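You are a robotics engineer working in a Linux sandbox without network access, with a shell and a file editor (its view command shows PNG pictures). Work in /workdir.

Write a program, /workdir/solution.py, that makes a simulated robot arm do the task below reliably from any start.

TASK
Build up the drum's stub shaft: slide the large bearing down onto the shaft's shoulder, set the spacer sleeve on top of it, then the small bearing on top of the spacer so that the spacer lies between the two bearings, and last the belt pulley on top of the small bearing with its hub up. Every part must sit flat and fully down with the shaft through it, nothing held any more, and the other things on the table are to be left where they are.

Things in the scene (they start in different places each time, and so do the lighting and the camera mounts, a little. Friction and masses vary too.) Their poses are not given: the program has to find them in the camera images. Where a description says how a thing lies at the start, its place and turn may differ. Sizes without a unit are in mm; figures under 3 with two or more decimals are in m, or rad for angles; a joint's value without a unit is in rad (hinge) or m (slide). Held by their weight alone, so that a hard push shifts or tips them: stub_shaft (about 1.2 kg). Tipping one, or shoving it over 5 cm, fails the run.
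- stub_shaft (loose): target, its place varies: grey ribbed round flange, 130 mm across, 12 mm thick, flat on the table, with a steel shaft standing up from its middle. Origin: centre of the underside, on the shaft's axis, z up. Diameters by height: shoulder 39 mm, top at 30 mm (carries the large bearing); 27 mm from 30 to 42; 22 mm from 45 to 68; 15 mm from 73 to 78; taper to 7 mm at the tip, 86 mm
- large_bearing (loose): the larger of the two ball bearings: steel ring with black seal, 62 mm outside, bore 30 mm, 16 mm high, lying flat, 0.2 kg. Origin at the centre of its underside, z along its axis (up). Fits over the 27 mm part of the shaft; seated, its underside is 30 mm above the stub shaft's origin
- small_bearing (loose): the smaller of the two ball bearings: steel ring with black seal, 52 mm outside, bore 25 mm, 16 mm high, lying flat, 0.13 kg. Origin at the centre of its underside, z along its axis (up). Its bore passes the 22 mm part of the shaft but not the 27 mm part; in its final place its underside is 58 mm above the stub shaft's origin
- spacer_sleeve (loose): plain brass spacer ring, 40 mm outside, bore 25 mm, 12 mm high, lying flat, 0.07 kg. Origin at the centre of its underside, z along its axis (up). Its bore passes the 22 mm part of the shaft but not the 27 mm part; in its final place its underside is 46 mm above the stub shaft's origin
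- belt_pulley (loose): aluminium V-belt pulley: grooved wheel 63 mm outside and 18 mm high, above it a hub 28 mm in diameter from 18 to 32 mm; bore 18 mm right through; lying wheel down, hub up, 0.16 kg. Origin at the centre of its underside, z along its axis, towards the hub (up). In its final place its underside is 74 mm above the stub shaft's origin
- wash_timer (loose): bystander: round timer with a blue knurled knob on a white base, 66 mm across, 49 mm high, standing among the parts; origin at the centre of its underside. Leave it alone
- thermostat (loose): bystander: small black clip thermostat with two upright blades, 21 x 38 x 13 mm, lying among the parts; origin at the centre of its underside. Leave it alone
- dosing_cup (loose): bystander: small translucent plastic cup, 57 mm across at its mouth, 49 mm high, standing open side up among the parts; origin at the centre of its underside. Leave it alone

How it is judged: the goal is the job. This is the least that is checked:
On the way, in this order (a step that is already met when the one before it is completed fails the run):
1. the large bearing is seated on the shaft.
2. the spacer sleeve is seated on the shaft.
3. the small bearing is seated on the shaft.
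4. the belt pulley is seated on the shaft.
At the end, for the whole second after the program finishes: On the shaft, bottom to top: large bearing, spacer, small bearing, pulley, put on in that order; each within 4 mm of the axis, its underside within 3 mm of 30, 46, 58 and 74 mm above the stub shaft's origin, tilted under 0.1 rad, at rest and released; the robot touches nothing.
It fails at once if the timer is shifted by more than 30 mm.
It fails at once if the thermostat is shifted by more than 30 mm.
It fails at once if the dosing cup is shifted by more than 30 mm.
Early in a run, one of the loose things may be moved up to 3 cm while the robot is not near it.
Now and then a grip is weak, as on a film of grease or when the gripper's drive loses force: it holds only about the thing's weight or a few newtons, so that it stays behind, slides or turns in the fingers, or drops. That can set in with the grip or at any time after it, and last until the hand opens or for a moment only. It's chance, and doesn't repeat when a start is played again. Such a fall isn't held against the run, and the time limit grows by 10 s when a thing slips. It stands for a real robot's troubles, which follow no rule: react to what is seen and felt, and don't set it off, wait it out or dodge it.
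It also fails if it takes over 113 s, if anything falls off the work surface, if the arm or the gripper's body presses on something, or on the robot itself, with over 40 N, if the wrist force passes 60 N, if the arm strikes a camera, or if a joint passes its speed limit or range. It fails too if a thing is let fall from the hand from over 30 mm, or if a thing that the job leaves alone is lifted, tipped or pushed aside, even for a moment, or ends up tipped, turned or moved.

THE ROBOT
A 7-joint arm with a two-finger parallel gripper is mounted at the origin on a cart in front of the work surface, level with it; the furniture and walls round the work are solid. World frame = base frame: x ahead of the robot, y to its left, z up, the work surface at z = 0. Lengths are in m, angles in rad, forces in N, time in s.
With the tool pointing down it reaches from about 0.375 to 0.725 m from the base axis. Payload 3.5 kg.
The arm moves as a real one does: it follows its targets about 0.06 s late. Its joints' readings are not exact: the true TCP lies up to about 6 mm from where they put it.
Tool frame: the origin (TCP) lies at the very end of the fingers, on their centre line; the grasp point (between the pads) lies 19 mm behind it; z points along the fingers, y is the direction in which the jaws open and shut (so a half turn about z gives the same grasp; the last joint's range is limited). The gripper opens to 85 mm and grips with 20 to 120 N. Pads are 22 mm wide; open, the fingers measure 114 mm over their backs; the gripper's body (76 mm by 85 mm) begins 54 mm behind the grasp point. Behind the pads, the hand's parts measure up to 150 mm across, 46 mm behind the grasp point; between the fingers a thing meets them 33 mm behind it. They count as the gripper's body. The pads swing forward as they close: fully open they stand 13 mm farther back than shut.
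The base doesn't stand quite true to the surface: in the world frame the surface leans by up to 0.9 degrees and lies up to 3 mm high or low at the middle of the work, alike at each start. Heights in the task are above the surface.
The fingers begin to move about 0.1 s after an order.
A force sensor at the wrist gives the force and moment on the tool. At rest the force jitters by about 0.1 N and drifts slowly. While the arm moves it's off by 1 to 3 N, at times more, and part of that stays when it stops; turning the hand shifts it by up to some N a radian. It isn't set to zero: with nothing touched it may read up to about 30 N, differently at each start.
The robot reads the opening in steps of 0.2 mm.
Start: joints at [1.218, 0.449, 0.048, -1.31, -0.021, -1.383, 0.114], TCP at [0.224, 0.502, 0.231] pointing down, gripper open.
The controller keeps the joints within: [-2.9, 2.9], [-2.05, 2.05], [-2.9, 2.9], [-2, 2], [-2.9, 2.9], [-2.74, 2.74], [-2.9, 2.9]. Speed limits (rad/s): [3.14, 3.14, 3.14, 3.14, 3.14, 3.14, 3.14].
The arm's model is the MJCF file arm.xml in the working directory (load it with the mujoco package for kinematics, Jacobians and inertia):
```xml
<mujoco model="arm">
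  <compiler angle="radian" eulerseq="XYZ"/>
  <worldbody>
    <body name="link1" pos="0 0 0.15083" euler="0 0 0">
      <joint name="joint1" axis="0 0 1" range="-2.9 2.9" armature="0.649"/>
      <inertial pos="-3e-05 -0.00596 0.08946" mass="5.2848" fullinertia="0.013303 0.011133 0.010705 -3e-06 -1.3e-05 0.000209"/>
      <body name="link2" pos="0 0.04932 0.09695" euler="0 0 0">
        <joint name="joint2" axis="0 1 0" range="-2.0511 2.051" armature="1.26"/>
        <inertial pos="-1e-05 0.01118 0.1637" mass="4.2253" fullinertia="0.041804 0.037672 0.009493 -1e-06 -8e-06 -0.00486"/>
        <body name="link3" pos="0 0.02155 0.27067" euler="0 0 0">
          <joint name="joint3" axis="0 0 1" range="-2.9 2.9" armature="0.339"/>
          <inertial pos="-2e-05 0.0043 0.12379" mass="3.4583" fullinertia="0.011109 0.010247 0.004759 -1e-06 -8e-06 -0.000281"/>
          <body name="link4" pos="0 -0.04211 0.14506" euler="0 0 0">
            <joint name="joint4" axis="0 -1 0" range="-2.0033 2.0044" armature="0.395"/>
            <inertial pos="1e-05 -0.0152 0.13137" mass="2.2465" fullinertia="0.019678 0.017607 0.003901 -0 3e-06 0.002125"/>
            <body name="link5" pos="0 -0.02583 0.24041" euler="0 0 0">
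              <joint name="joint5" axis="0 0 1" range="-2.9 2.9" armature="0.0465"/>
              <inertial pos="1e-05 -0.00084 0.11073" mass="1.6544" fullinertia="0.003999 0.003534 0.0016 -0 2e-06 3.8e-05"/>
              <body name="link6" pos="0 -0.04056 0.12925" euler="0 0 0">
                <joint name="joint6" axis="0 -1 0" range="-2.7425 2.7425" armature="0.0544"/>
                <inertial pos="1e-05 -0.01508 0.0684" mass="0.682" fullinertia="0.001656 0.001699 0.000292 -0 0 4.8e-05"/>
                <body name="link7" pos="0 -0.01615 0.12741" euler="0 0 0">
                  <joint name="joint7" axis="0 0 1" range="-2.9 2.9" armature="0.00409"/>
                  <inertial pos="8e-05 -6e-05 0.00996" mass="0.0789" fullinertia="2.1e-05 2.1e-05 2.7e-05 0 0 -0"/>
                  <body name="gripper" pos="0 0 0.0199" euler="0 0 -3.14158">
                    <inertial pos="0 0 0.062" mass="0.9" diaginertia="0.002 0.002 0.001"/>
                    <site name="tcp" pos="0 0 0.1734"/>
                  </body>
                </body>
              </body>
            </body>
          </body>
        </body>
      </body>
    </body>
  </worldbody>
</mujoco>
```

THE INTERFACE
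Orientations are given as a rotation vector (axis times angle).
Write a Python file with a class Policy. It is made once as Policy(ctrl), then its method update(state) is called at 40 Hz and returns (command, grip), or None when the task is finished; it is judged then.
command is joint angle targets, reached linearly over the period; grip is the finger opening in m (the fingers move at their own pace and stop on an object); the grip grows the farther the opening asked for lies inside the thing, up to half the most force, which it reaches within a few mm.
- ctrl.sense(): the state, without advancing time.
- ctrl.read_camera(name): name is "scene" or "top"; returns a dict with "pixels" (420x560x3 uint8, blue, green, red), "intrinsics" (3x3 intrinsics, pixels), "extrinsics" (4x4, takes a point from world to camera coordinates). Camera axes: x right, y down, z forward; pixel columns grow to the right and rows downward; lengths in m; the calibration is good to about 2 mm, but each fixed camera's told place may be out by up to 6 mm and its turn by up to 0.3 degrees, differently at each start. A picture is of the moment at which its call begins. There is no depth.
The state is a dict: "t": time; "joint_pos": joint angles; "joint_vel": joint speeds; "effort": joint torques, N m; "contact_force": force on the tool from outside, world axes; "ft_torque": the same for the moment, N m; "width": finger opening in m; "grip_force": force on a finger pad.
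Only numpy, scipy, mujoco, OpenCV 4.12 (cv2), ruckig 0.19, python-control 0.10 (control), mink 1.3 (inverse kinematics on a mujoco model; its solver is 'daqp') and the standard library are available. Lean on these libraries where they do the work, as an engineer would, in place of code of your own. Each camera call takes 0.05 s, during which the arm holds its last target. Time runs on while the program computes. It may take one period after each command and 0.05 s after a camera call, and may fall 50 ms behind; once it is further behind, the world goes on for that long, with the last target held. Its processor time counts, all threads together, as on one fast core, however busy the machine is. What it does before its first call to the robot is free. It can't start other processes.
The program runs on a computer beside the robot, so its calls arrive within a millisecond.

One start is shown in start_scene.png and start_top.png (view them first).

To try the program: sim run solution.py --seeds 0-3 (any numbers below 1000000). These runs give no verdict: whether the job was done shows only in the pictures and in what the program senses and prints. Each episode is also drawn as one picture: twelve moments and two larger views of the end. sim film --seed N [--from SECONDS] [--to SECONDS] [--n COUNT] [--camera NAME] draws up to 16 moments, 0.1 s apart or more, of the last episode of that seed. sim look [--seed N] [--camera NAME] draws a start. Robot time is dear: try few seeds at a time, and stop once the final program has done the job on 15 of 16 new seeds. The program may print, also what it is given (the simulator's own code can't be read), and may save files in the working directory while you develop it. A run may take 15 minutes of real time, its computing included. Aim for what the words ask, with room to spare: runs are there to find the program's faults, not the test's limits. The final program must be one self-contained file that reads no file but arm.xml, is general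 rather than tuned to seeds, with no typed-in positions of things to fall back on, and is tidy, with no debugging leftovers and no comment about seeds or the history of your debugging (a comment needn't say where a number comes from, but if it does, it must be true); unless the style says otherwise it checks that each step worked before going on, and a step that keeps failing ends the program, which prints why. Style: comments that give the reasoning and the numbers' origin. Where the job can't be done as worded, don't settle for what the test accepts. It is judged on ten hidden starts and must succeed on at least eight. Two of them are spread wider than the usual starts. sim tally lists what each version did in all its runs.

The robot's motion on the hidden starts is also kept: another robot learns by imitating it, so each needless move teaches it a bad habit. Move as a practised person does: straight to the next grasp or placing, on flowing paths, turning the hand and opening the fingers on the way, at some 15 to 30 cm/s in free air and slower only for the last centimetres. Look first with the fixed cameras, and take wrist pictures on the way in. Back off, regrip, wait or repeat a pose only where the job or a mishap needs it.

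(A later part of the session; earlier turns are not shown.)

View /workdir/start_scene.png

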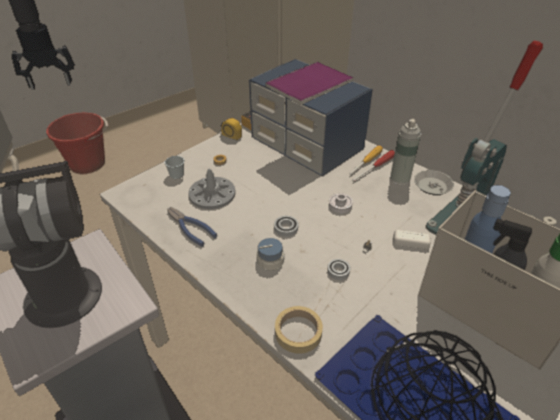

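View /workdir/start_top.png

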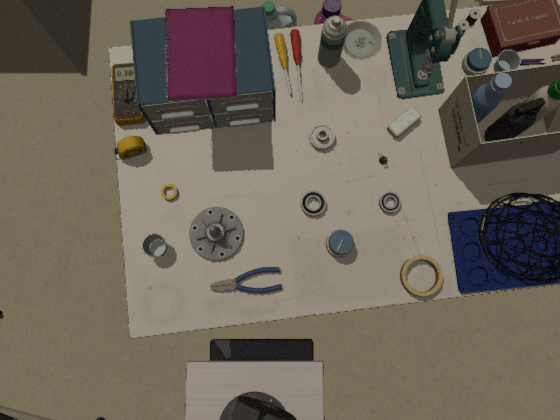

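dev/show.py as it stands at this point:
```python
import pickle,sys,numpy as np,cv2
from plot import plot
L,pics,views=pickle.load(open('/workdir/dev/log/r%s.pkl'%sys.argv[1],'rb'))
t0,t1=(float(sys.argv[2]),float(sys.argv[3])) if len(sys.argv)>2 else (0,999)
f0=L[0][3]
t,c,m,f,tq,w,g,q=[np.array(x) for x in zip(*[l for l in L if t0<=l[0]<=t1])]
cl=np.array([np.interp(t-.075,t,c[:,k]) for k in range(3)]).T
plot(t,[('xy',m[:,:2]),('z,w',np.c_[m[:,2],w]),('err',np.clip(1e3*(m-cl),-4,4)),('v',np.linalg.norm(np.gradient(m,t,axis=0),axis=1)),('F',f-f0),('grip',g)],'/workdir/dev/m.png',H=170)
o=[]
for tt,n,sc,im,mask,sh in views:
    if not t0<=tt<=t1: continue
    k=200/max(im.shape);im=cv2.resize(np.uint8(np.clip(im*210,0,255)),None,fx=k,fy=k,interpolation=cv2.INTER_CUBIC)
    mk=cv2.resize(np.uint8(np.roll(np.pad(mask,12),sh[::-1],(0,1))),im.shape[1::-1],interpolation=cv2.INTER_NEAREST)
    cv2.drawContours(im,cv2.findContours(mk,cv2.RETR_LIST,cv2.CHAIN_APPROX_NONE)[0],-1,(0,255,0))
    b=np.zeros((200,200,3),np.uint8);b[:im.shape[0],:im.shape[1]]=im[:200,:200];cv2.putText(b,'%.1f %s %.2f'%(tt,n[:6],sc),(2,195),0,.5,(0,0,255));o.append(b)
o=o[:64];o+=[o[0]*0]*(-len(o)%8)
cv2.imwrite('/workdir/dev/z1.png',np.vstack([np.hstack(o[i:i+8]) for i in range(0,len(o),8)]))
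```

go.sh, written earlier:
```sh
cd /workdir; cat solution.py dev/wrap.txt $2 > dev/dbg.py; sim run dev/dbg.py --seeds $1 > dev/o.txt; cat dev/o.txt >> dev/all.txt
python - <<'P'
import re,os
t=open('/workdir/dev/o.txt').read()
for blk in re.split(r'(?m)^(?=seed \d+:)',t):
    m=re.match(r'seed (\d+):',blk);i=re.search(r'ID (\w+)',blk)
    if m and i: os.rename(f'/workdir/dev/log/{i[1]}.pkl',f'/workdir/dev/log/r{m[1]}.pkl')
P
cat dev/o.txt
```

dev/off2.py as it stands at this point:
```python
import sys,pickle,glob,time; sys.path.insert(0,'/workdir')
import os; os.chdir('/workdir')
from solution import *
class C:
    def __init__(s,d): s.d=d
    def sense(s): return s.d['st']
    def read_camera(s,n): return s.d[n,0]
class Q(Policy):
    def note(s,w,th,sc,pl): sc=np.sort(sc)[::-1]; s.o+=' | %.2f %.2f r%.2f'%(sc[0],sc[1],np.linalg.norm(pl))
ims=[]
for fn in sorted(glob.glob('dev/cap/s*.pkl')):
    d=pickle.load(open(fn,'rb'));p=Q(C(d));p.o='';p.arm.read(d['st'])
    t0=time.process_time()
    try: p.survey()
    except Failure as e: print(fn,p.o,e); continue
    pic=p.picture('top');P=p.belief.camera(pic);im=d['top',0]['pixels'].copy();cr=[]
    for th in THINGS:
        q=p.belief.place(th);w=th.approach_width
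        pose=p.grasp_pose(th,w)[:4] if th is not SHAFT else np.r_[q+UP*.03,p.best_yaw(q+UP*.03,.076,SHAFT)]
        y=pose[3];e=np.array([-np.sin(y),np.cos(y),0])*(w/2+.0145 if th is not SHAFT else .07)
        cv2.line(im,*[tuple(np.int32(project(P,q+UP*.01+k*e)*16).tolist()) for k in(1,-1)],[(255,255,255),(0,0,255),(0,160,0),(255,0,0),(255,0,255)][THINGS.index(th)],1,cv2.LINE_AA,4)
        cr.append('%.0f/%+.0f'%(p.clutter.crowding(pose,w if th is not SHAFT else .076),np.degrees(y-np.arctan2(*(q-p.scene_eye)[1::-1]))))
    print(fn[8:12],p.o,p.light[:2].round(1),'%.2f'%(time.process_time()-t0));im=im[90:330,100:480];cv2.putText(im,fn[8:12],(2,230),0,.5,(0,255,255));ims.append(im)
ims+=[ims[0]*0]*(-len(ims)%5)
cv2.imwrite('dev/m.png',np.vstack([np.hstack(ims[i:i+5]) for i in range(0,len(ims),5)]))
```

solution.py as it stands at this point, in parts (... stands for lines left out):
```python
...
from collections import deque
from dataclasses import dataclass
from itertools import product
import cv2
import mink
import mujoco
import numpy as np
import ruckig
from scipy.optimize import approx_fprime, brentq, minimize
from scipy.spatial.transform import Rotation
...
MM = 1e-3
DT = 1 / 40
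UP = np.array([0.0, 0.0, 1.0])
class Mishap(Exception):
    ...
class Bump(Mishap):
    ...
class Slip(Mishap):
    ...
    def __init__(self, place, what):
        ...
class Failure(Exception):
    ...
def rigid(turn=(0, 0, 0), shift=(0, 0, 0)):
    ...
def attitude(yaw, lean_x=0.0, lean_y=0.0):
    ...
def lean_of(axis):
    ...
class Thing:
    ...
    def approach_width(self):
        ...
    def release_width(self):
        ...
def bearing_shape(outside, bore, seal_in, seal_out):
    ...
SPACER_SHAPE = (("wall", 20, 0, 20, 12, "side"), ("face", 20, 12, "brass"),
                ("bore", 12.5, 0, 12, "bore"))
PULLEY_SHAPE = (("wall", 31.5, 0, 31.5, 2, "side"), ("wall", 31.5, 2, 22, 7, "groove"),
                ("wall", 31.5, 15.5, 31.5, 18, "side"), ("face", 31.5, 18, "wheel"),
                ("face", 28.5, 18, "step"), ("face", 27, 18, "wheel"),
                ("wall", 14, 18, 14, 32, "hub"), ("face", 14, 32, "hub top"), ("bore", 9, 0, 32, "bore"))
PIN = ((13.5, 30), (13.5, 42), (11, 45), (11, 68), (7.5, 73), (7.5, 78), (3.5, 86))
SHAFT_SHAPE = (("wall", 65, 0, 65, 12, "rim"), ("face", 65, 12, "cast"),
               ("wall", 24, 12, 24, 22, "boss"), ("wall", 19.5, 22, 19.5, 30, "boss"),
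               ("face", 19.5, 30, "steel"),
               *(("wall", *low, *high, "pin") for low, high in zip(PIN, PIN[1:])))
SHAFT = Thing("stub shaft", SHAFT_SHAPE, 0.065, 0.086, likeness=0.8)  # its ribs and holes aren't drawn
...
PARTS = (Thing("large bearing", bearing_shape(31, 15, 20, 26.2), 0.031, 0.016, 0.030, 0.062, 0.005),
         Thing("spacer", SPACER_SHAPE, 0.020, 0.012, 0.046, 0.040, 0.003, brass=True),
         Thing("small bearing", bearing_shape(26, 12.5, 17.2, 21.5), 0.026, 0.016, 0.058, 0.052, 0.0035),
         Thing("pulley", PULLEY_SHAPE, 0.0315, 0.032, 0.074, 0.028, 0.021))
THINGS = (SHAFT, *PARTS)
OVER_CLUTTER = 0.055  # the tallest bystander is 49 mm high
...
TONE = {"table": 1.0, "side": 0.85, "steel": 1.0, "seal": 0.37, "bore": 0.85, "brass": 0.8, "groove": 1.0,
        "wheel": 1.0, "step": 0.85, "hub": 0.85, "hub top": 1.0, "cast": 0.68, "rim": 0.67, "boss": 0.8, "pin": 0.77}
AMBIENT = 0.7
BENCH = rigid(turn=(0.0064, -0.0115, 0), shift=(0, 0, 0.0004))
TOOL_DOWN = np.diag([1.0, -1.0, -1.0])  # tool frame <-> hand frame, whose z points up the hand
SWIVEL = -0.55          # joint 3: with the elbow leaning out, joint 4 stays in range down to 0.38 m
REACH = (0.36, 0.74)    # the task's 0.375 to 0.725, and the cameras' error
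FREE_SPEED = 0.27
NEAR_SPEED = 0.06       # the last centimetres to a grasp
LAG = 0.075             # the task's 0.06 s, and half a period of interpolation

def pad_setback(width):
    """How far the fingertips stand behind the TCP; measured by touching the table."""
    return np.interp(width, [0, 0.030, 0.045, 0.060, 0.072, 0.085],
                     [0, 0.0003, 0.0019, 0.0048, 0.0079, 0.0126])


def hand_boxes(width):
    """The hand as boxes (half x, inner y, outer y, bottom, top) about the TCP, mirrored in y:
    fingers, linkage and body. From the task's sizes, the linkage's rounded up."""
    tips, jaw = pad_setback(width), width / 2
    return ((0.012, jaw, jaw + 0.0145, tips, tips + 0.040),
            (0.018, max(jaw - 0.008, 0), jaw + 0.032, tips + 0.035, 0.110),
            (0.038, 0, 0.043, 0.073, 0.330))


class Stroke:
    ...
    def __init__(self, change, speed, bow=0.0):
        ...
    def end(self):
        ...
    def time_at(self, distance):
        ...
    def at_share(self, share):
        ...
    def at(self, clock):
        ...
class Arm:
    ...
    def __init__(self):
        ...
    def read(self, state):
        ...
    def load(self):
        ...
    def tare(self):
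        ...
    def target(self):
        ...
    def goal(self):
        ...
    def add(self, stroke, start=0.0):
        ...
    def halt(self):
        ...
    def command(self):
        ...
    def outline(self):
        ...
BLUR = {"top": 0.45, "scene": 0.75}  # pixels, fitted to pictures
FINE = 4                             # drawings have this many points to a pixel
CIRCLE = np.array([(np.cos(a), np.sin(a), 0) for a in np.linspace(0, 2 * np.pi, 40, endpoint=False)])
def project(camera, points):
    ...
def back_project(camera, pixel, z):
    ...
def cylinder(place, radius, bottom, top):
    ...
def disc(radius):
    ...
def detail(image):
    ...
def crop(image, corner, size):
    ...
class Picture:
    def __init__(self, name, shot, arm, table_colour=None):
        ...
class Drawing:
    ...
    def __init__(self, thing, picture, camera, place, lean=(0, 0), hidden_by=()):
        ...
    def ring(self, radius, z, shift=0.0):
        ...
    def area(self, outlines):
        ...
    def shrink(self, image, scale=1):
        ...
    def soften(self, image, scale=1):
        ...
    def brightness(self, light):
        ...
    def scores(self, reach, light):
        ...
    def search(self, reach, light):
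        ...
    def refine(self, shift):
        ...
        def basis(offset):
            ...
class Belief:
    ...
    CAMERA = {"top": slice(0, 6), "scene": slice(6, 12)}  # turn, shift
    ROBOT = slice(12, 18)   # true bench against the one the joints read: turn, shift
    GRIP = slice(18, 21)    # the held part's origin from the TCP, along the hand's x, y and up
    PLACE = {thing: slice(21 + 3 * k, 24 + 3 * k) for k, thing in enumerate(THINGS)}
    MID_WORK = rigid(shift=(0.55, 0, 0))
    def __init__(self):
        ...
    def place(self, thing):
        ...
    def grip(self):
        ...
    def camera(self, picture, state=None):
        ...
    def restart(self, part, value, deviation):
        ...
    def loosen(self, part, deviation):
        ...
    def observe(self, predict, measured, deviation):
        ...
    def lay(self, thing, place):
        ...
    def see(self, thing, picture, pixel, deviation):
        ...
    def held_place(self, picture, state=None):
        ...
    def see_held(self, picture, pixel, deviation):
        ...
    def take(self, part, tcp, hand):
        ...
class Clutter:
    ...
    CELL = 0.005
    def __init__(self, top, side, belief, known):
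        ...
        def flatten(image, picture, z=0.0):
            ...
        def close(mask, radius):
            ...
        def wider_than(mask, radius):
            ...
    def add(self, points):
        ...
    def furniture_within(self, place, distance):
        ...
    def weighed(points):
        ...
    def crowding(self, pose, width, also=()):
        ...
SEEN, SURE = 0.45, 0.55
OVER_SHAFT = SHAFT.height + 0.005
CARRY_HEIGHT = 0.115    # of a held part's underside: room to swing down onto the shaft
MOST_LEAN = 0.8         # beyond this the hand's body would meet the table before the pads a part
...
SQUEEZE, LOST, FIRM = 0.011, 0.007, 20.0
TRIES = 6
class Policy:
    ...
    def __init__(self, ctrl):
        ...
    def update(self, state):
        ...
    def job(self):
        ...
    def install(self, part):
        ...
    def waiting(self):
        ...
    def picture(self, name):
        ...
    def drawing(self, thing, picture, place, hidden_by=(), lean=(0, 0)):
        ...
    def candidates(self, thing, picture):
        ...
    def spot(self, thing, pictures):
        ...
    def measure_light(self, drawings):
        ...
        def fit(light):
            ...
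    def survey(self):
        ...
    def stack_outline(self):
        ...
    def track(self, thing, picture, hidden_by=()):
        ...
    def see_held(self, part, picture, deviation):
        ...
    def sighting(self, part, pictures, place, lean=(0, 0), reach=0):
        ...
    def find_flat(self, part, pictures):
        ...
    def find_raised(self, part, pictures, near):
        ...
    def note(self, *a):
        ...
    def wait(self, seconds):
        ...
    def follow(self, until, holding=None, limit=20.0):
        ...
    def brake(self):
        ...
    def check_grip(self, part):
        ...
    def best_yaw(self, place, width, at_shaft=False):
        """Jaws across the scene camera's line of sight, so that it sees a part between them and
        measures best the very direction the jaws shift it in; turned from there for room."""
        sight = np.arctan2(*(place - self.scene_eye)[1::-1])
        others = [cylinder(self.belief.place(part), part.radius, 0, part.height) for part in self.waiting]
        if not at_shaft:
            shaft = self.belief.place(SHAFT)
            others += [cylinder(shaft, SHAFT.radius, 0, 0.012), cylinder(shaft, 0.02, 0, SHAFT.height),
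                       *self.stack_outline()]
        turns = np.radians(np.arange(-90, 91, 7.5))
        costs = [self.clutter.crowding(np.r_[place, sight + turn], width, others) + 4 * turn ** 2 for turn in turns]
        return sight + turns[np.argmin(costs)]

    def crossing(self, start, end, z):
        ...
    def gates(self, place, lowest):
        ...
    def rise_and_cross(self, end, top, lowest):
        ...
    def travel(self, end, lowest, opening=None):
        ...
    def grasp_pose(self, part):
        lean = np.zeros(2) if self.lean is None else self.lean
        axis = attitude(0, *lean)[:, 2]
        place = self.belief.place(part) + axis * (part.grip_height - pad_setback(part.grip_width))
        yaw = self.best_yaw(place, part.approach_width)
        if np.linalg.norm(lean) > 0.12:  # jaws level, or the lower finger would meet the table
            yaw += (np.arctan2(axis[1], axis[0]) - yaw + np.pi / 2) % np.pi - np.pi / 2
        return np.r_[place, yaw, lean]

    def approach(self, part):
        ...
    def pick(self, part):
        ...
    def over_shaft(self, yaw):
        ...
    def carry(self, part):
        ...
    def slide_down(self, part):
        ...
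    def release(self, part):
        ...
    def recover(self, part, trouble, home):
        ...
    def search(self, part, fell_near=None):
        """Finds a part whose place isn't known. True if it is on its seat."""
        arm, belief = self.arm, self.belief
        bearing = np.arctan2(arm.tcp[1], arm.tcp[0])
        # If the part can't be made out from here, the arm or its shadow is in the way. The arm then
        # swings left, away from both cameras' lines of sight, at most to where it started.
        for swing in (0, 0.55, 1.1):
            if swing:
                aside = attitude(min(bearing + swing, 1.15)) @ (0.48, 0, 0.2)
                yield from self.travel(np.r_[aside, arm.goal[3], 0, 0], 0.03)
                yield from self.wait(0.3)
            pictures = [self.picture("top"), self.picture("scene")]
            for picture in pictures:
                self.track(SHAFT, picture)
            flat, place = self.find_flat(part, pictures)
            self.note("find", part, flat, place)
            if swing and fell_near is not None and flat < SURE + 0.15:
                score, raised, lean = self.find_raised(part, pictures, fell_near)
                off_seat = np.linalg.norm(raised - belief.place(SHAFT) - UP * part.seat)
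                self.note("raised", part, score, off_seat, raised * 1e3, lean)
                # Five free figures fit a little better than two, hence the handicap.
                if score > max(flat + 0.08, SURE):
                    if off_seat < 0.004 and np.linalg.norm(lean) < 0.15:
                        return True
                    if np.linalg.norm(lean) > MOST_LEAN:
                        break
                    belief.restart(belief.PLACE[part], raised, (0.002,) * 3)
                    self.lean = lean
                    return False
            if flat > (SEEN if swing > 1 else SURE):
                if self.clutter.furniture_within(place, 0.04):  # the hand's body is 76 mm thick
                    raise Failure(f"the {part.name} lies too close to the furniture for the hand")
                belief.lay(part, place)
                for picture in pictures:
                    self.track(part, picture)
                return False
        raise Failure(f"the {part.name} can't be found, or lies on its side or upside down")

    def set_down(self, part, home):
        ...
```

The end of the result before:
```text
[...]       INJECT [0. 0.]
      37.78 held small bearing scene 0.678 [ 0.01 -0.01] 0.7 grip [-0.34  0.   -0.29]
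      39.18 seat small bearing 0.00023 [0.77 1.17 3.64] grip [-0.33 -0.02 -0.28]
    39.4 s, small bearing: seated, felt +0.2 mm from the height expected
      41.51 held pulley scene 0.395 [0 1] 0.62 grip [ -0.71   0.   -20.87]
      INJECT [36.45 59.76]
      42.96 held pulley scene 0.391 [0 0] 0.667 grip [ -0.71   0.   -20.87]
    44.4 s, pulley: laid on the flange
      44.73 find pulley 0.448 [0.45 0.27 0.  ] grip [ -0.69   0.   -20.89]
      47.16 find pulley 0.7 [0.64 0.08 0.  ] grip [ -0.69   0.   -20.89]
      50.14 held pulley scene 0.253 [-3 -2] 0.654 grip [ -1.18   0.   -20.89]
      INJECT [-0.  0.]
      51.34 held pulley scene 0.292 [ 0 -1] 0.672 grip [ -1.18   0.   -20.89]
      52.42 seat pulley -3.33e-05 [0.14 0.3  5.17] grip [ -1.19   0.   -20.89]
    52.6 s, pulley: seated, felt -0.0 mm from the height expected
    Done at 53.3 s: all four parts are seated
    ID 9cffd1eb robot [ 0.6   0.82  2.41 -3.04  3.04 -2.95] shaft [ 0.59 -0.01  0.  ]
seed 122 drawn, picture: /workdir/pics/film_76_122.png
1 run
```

```bash
cd /workdir; sed -i 's/flat < SURE + 0.15:/flat < 0.8:  # a little tilt hardly spoils the flat match/' solution.py
cat > dev/slid.txt <<'E'

class Policy(Policy):
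    plan=None; n=0
    def update(s,st):
        r=super().update(st)
        if r is None: return r
        if s.plan is None: s.plan=dict(zip(PARTS,[[('air',1),('pin',5)],[('air',1)],[('air',2)],[('air',1)]]))
        p=PARTS[min(len(s.stack),3)]; z=s.arm.tcp[2]+s.belief.grip[2]; d=np.linalg.norm((s.arm.tcp-s.belief.place(SHAFT))[:2])
        if s.holding and s.plan[p] and (z>.05 and d>.05 if s.plan[p][0][0]=='air' else d<.01 and z<.07):
            s.n=s.plan[p].pop(0)[1]; s.w=p.grip_width+.0006; print('  LOOSEN %.2f'%st['t'],s.n); s.n+=1
        s.n-=1
        return (r[0],s.w) if s.n>=0 else r
E
bash dev/go.sh 125 dev/slid.txt | grep -vE ' (survey|track) '; python dev/show.py 125
```

View /workdir/dev/z1.png

```text
seed 125: ran (37.28 s, 2.52 s of it while the program computed)
  peaks (forces smoothed over 0.04 s; joint_speed as a share of its limit): {'wrist_N': 17.53, 'joint_speed': 0.27}
  printed:
      5.77 held large bearing scene 0.74 [-0.37 -0.07] 0.607 grip [ 0.13  0.   -0.45]
      5.77 MOVED stub shaft [  9.65 -13.63  -0.  ] grip [ 0.2   0.   -0.46]
      LOOSEN 6.32 1
      7.69 held large bearing scene 0.786 [-0.74  0.01] 0.749 grip [ 0.2   0.   -0.46]
      LOOSEN 8.59 5
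      9.72 seat large bearing 0.000124 [0.33 0.31 6.56] grip [ 2.02  0.53 -0.51]
    9.9 s, large bearing: seated, felt +0.1 mm from the height expected
      12.87 held spacer scene 0.638 [ 0.12 -0.12] 0.459 grip [-0.02  0.   -1.87]
      LOOSEN 13.42 1
      14.84 held spacer scene 0.648 [-0.19  0.03] 0.591 grip [ 0.2  -0.01 -1.82]
      16.54 seat spacer -0.000111 [0.23 0.44 6.6 ] grip [ 0.56  0.22 -1.85]
    16.7 s, spacer: seated, felt -0.1 mm from the height expected
      19.32 held small bearing scene 0.738 [ 0.04 -0.03] 0.55 grip [ 0.06  0.   -0.62]
      LOOSEN 19.87 2
    20.1 s, small bearing: it slipped out of the fingers
      20.72 find small bearing 0.588 [ 0.53 -0.22  0.  ] grip [ 0.05 -0.01 -0.6 ]
      22.57 held small bearing scene 0.73 [-0.03 -0.1 ] 0.576 grip [ 0.07  0.   -0.64]
      24.02 held small bearing scene 0.746 [-0.22 -0.01] 0.694 grip [ 0.22  0.01 -0.61]
      25.44 seat small bearing 3.28e-06 [0.08 0.33 6.04] grip [ 0.42  0.32 -0.6 ]
    25.6 s, small bearing: seated, felt +0.0 mm from the height expected
      28.24 held pulley scene 0.47 [ 0.13 -0.06] 0.623 grip [  0.06   0.   -20.88]
      LOOSEN 28.79 1
      29.97 held pulley scene 0.544 [-0.06  0.79] 0.646 grip [  0.06   0.   -20.88]
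      31.74 seat pulley 0.00426 [ 0.1   0.47 10.3 ] grip [  0.06   0.   -20.88]
    31.9 s, pulley: its seat was not felt where it should be
      32.27 find pulley 0.315 [ 0.53 -0.38  0.  ] grip [  0.06   0.   -20.88]
      34.27 find pulley 0.314 [ 0.53 -0.38  0.  ] grip [  0.07   0.   -20.86]
      34.27 raised pulley 0.743 0.00144 [536.18 -30.41  74.26] [-0.02  0.06] grip [  0.07   0.   -20.86]
    34.3 s, pulley: seen to be seated
    Done at 35.9 s: all four parts are seated
    ID 06092277 robot [-0.48  0.78  3.05 -3.69  1.95 -1.55] shaft [ 0.54 -0.03  0.  ]
seed 125 drawn, picture: /workdir/pics/film_77_125.png
1 run
```

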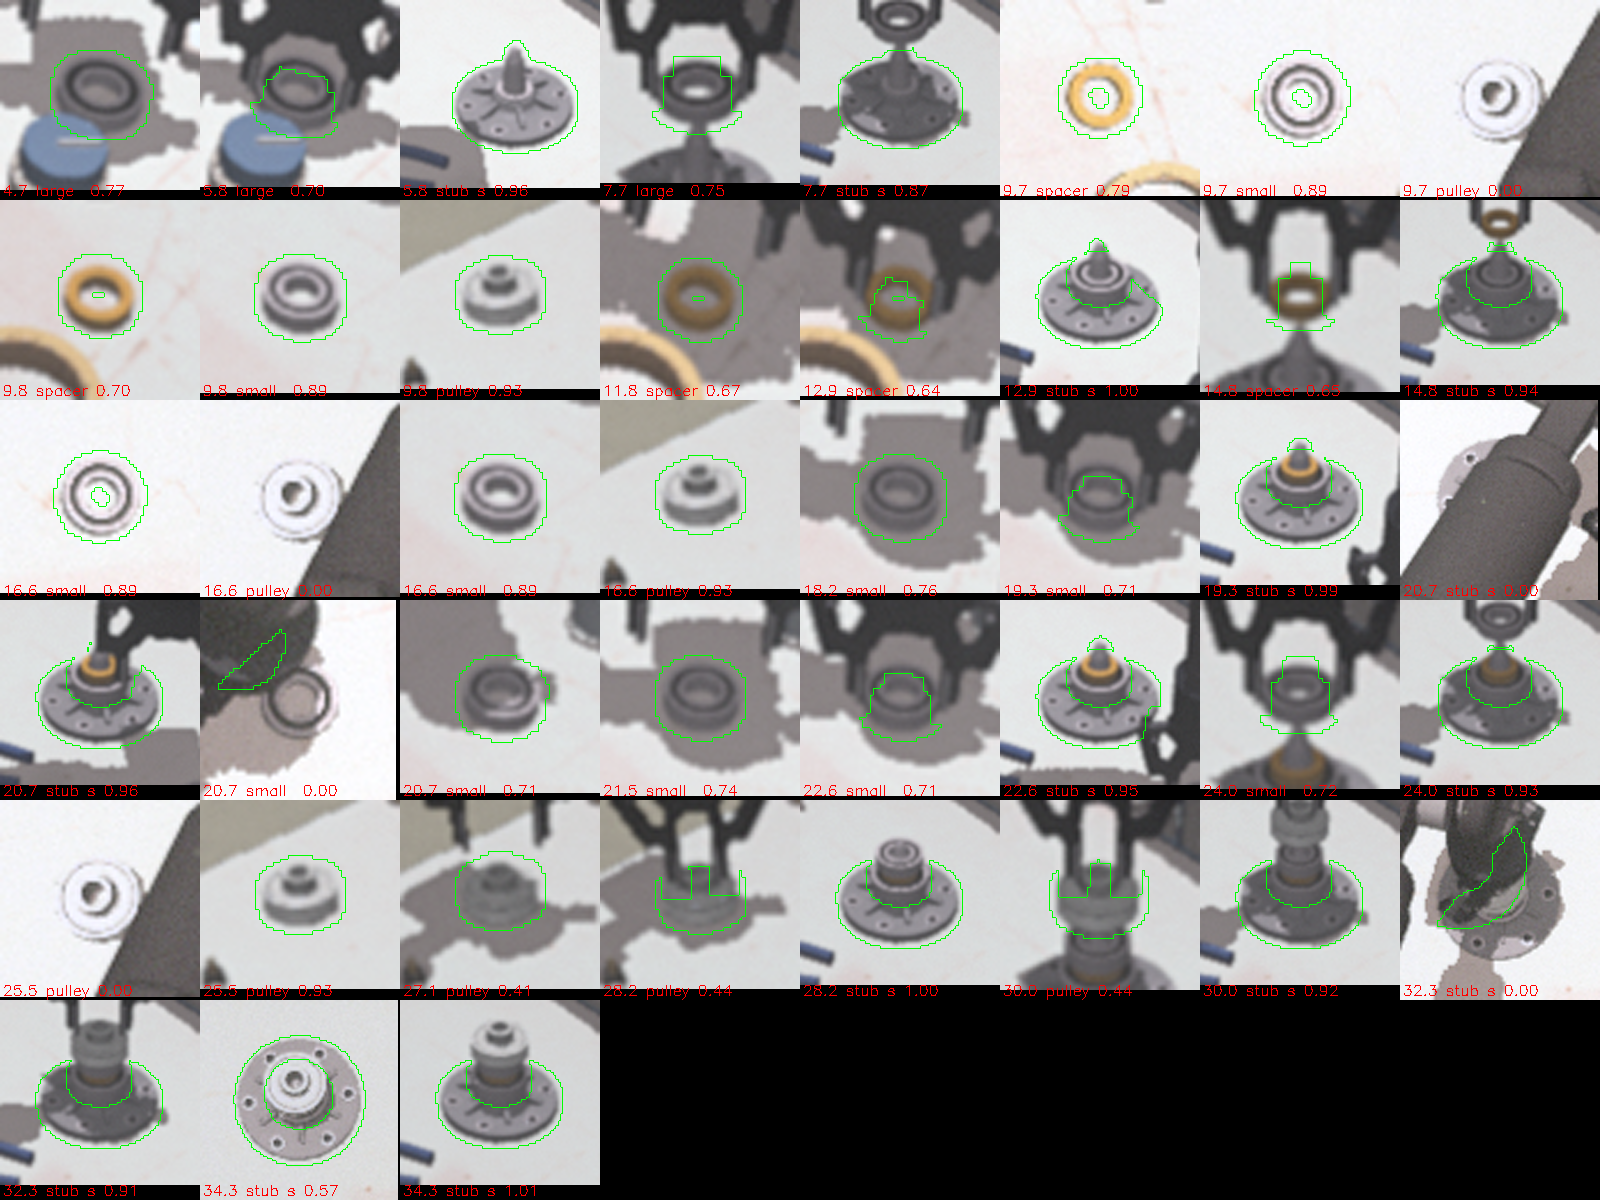

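```bash
cd /workdir; python - <<'E'
s=open('solution.py').read()
def rep(a,b):
    global s
    assert s.count(a)==1,(s.count(a),a)
    s=s.replace(a,b)
rep('''def hand_boxes(width):''','''def reachable_yaw(yaw, place):
    """The same grasp with the hand half a turn round, if the last joint needs that. It stands at
    about (bearing - yaw - 0.3) and ends at -2.9."""
    return yaw - np.pi if yaw - np.arctan2(place[1], place[0]) > 2.3 else yaw


def hand_boxes(width):''')
rep("return sight + turns[np.argmin(costs)]","return reachable_yaw(sight + turns[np.argmin(costs)], place)")
rep("            yaw += (np.arctan2(axis[1], axis[0]) - yaw + np.pi / 2) % np.pi - np.pi / 2\n",
"            turn = (np.arctan2(axis[1], axis[0]) - yaw + np.pi / 2) % np.pi - np.pi / 2\n            yaw = reachable_yaw(yaw + turn, place)\n")
open('solution.py','w').write(s)
E
cat > dev/dry.py <<'E'
import sys,pickle,glob,time,io,contextlib; sys.path.insert(0,'/workdir')
import os; os.chdir('/workdir')
from solution import *
import matplotlib; matplotlib.use('Agg'); import matplotlib.pyplot as P
fs=sorted(glob.glob('dev/cap/s*.pkl'));f,ax=P.subplots(8,6,figsize=(20,19))
for fn,a in zip(fs,ax.ravel()):
    d=pickle.load(open(fn,'rb'));st=dict(d['st'])
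    class C:
        def sense(s): return st
        def read_camera(s,n): return d[n,0]
    p=Policy(C());Q=[st['joint_pos']]*3;T=[];err=0;bows=[];slow=0;oc=p.crossing
    def cr(*k):
        r=oc(*k);bows.append(r.bow);return r
    p.crossing=cr;p.see_held=lambda *k:None
    with contextlib.redirect_stdout(io.StringIO()) as o:
      while True:
        t=time.process_time();r=p.update(st);slow=max(slow,(time.process_time()-t)*(st['t']>0))
        if r is None: break
        Q.append(r[0]);part=PARTS[min(len(p.stack),3)];T.append(p.arm.tcp)
        w=st['width']+np.clip(r[1]-st['width'],-.00375,.00375);g=0
        if r[1]<part.grip_width and w<part.grip_width-.002 and (p.holding or p.arm.tcp[2]<.03): w=part.grip_width-.003;g=60
        F=np.zeros(3)
        if p.holding and np.linalg.norm((p.arm.tcp-p.belief.place(SHAFT))[:2])<.01: F[2]=max(0,part.seat-p.belief.grip[2]-p.arm.tcp[2])*1e4
        st=dict(t=st['t']+DT,joint_pos=Q[-3],width=w,grip_force=g,contact_force=F+d['st']['contact_force'])
    Q=np.array(Q);T=np.array(T)
    print(fn[8:12],o.getvalue().strip().split('\n')[-1][:16],o.getvalue().count('\n'),'q4 %.2f %.2f q7 %.2f v %.2f slow %.0fms'%(Q[:,3].min(),Q[:,3].max(),Q[:,6].min(),np.abs(np.diff(Q,axis=0)).max()/DT,slow*1e3),[b for b in bows if b])
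    c=p.clutter.points;c=c[::3];a.scatter(-c[:,1],c[:,0],c=c[:,2]*(c[:,3]>.5),s=3,vmin=-.03,vmax=.25,cmap='Greys',marker='s');a.plot(-T[:,1],T[:,0],'r',lw=1);a.set_aspect(1);a.set_title(fn[8:12],fontsize=9);a.axis('off')
P.tight_layout();P.savefig('dev/m.png',dpi=95)
E
OMP_NUM_THREADS=1 python dev/dry.py
```

View /workdir/dev/m.png

```text
s000 Done at 25.9 s:  5 q4 -1.87 -0.76 q7 -1.44 v 0.89 slow 39ms []
s001 Done at 25.1 s:  5 q4 -1.87 -1.28 q7 -1.53 v 1.37 slow 39ms []
s002 Done at 25.5 s:  5 q4 -1.87 -0.99 q7 -1.62 v 0.75 slow 36ms []
s003 Done at 24.9 s:  5 q4 -1.93 -1.12 q7 -1.94 v 0.80 slow 47ms [0.02]
s004 Done at 24.5 s:  5 q4 -1.75 -1.07 q7 -1.72 v 1.05 slow 41ms []
s005 Done at 24.5 s:  5 q4 -1.80 -1.02 q7 -1.47 v 0.93 slow 37ms []
s006 Done at 25.8 s:  5 q4 -1.81 -1.02 q7 -1.86 v 0.75 slow 41ms []
s007 Done at 26.9 s:  5 q4 -1.92 -0.82 q7 -1.63 v 0.73 slow 37ms []
s008 Done at 28.2 s:  5 q4 -1.73 -0.64 q7 -1.63 v 0.89 slow 40ms []
s009 Done at 25.3 s:  5 q4 -1.89 -1.11 q7 -1.91 v 1.09 slow 38ms []
s010 Done at 25.8 s:  5 q4 -1.78 -1.20 q7 -1.78 v 0.82 slow 41ms []
s011 Done at 22.6 s:  5 q4 -1.72 -1.20 q7 -1.74 v 0.88 slow 44ms []
s100 Done at 27.2 s:  5 q4 -1.92 -0.87 q7 -1.79 v 0.74 slow 47ms []
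s101 Done at 25.8 s:  5 q4 -1.93 -0.66 q7 -1.79 v 0.78 slow 40ms [0.02]
s102 Done at 25.3 s:  5 q4 -1.82 -0.63 q7 -1.45 v 1.01 slow 41ms []
s103 Done at 27.6 s:  5 q4 -1.95 -0.79 q7 -1.91 v 1.14 slow 40ms [0.07]
s104 Done at 23.6 s:  5 q4 -1.91 -0.89 q7 -1.82 v 0.80 slow 41ms []
s105 Done at 23.9 s:  5 q4 -1.53 -0.89 q7 -1.50 v 0.83 slow 48ms []
s106 Done at 27.7 s:  5 q4 -1.86 -1.06 q7 -1.25 v 0.92 slow 40ms []
s107 Done at 23.9 s:  5 q4 -1.73 -1.09 q7 -1.52 v 1.01 slow 39ms []
s108 Done at 24.4 s:  5 q4 -1.91 -0.66 q7 -1.85 v 0.99 slow 48ms [0.07]
s109 Done at 25.1 s:  5 q4 -1.81 -1.12 q7 -1.92 v 0.75 slow 35ms []
s110 Done at 24.6 s:  5 q4 -1.82 -1.10 q7 -2.24 v 1.28 slow 44ms []
s111 Done at 26.0 s:  5 q4 -1.97 -0.79 q7 -1.43 v 0.99 slow 42ms [0.02]
s112 Done at 25.6 s:  5 q4 -1.93 -0.85 q7 -1.72 v 0.75 slow 48ms [0.02]
s113 Done at 26.4 s:  5 q4 -1.81 -1.07 q7 -1.66 v 0.71 slow 40ms []
s114 Done at 24.6 s:  5 q4 -1.93 -0.76 q7 -2.08 v 1.23 slow 85ms [0.02, 0.07, -0.07]
s115 Done at 22.4 s:  5 q4 -1.70 -1.16 q7 -1.77 v 0.94 slow 46ms []
s116 Done at 26.2 s:  5 q4 -1.95 -0.92 q7 -1.66 v 0.85 slow 39ms []
s117 Done at 26.8 s:  5 q4 -1.83 -0.69 q7 -2.00 v 0.99 slow 42ms []
s118 Done at 23.7 s:  5 q4 -1.86 -0.87 q7 -1.80 v 0.94 slow 37ms []
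s119 Done at 25.5 s:  5 q4 -1.87 -0.78 q7 -1.48 v 0.88 slow 43ms []
s120 Done at 24.7 s:  5 q4 -1.46 -0.76 q7 -2.07 v 1.10 slow 49ms []
s121 Done at 24.2 s:  5 q4 -1.69 -1.01 q7 -1.70 v 1.03 slow 41ms []
s122 Done at 24.8 s:  5 q4 -1.91 -1.00 q7 -1.53 v 0.73 slow 47ms []
s123 Done at 25.7 s:  5 q4 -1.84 -1.06 q7 -1.69 v 0.73 slow 45ms []
s124 Done at 28.7 s:  5 q4 -1.71 -0.69 q7 -1.96 v 0.85 slow 43ms []
s125 Done at 26.7 s:  5 q4 -1.79 -0.75 q7 -1.60 v 0.86 slow 40ms []
s126 Done at 23.4 s:  5 q4 -1.82 -1.14 q7 -1.54 v 1.11 slow 39ms []
s127 Done at 26.1 s:  5 q4 -1.83 -1.00 q7 -1.94 v 0.84 slow 36ms []
s128 Done at 24.0 s:  5 q4 -1.75 -1.11 q7 -1.60 v 0.89 slow 35ms []
s129 Done at 26.5 s:  5 q4 -1.88 -0.77 q7 -2.16 v 0.99 slow 39ms []
s130 Done at 25.7 s:  5 q4 -1.93 -0.88 q7 -1.86 v 0.91 slow 43ms []
s131 Done at 27.4 s:  5 q4 -1.83 -0.96 q7 -1.77 v 0.71 slow 48ms []
s132 Done at 24.3 s:  5 q4 -1.51 -0.71 q7 -1.80 v 0.80 slow 48ms []
s133 Done at 26.1 s:  5 q4 -1.69 -0.68 q7 -1.64 v 0.86 slow 46ms []
s134 Done at 25.6 s:  5 q4 -1.83 -0.87 q7 -1.79 v 0.72 slow 42ms []
s135 Done at 24.7 s:  5 q4 -1.85 -0.67 q7 -1.76 v 0.97 slow 116ms []
```

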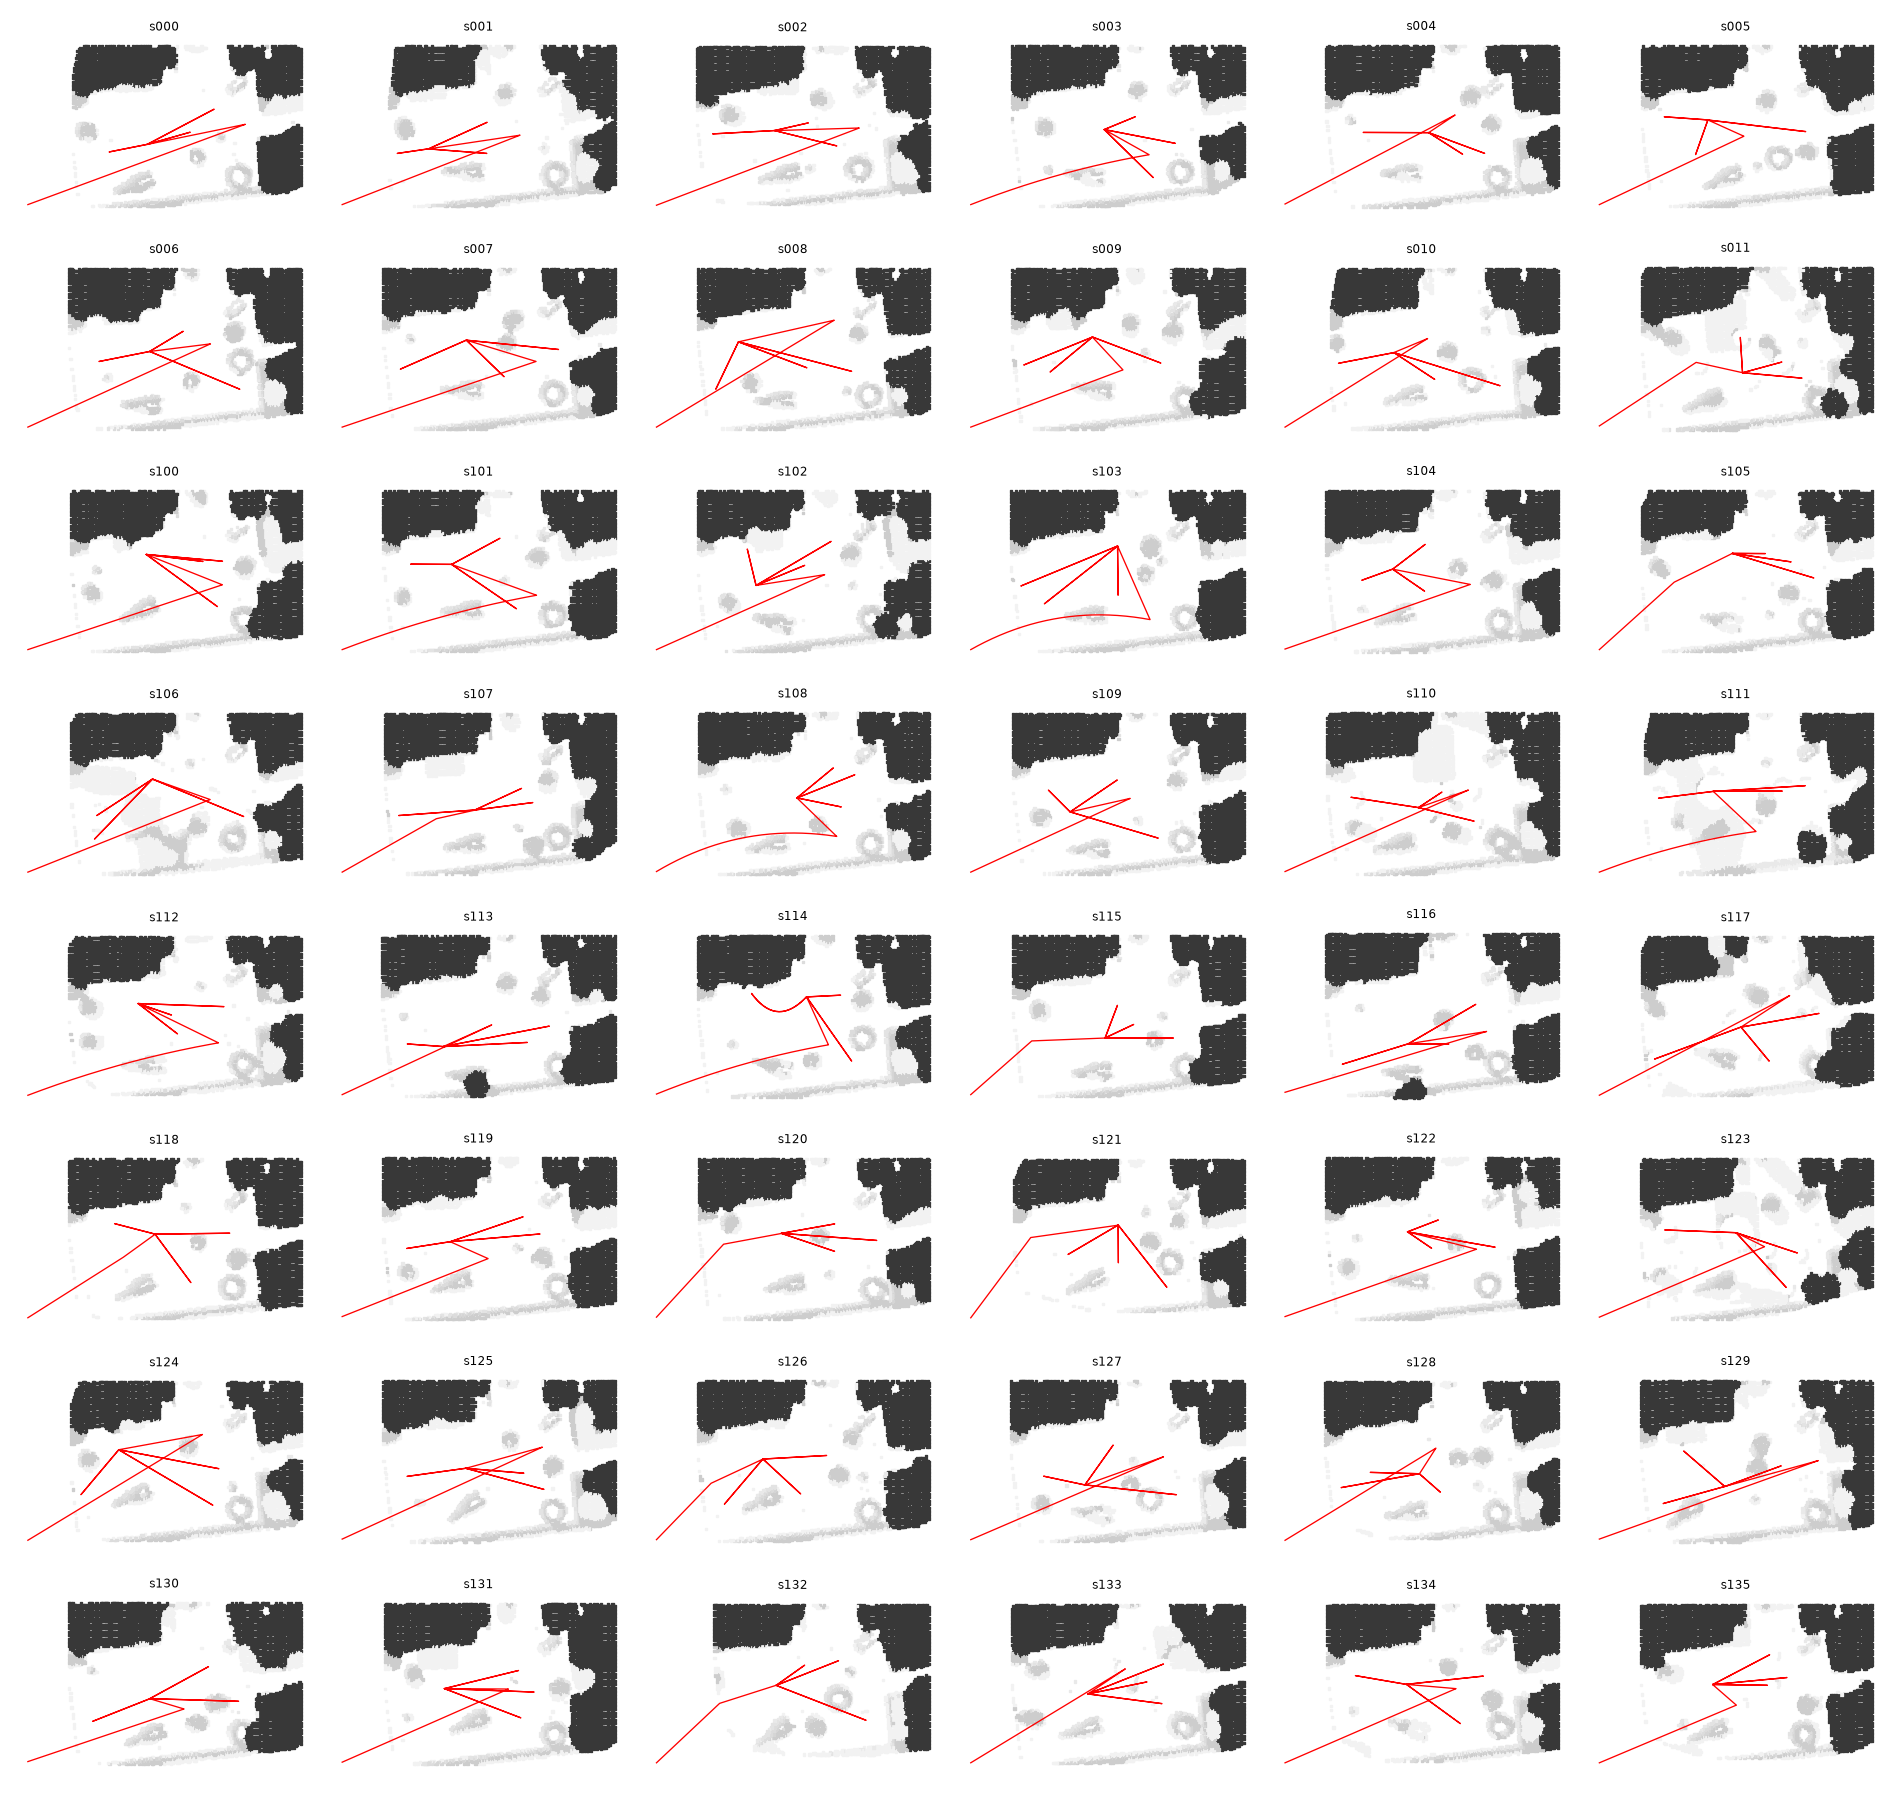

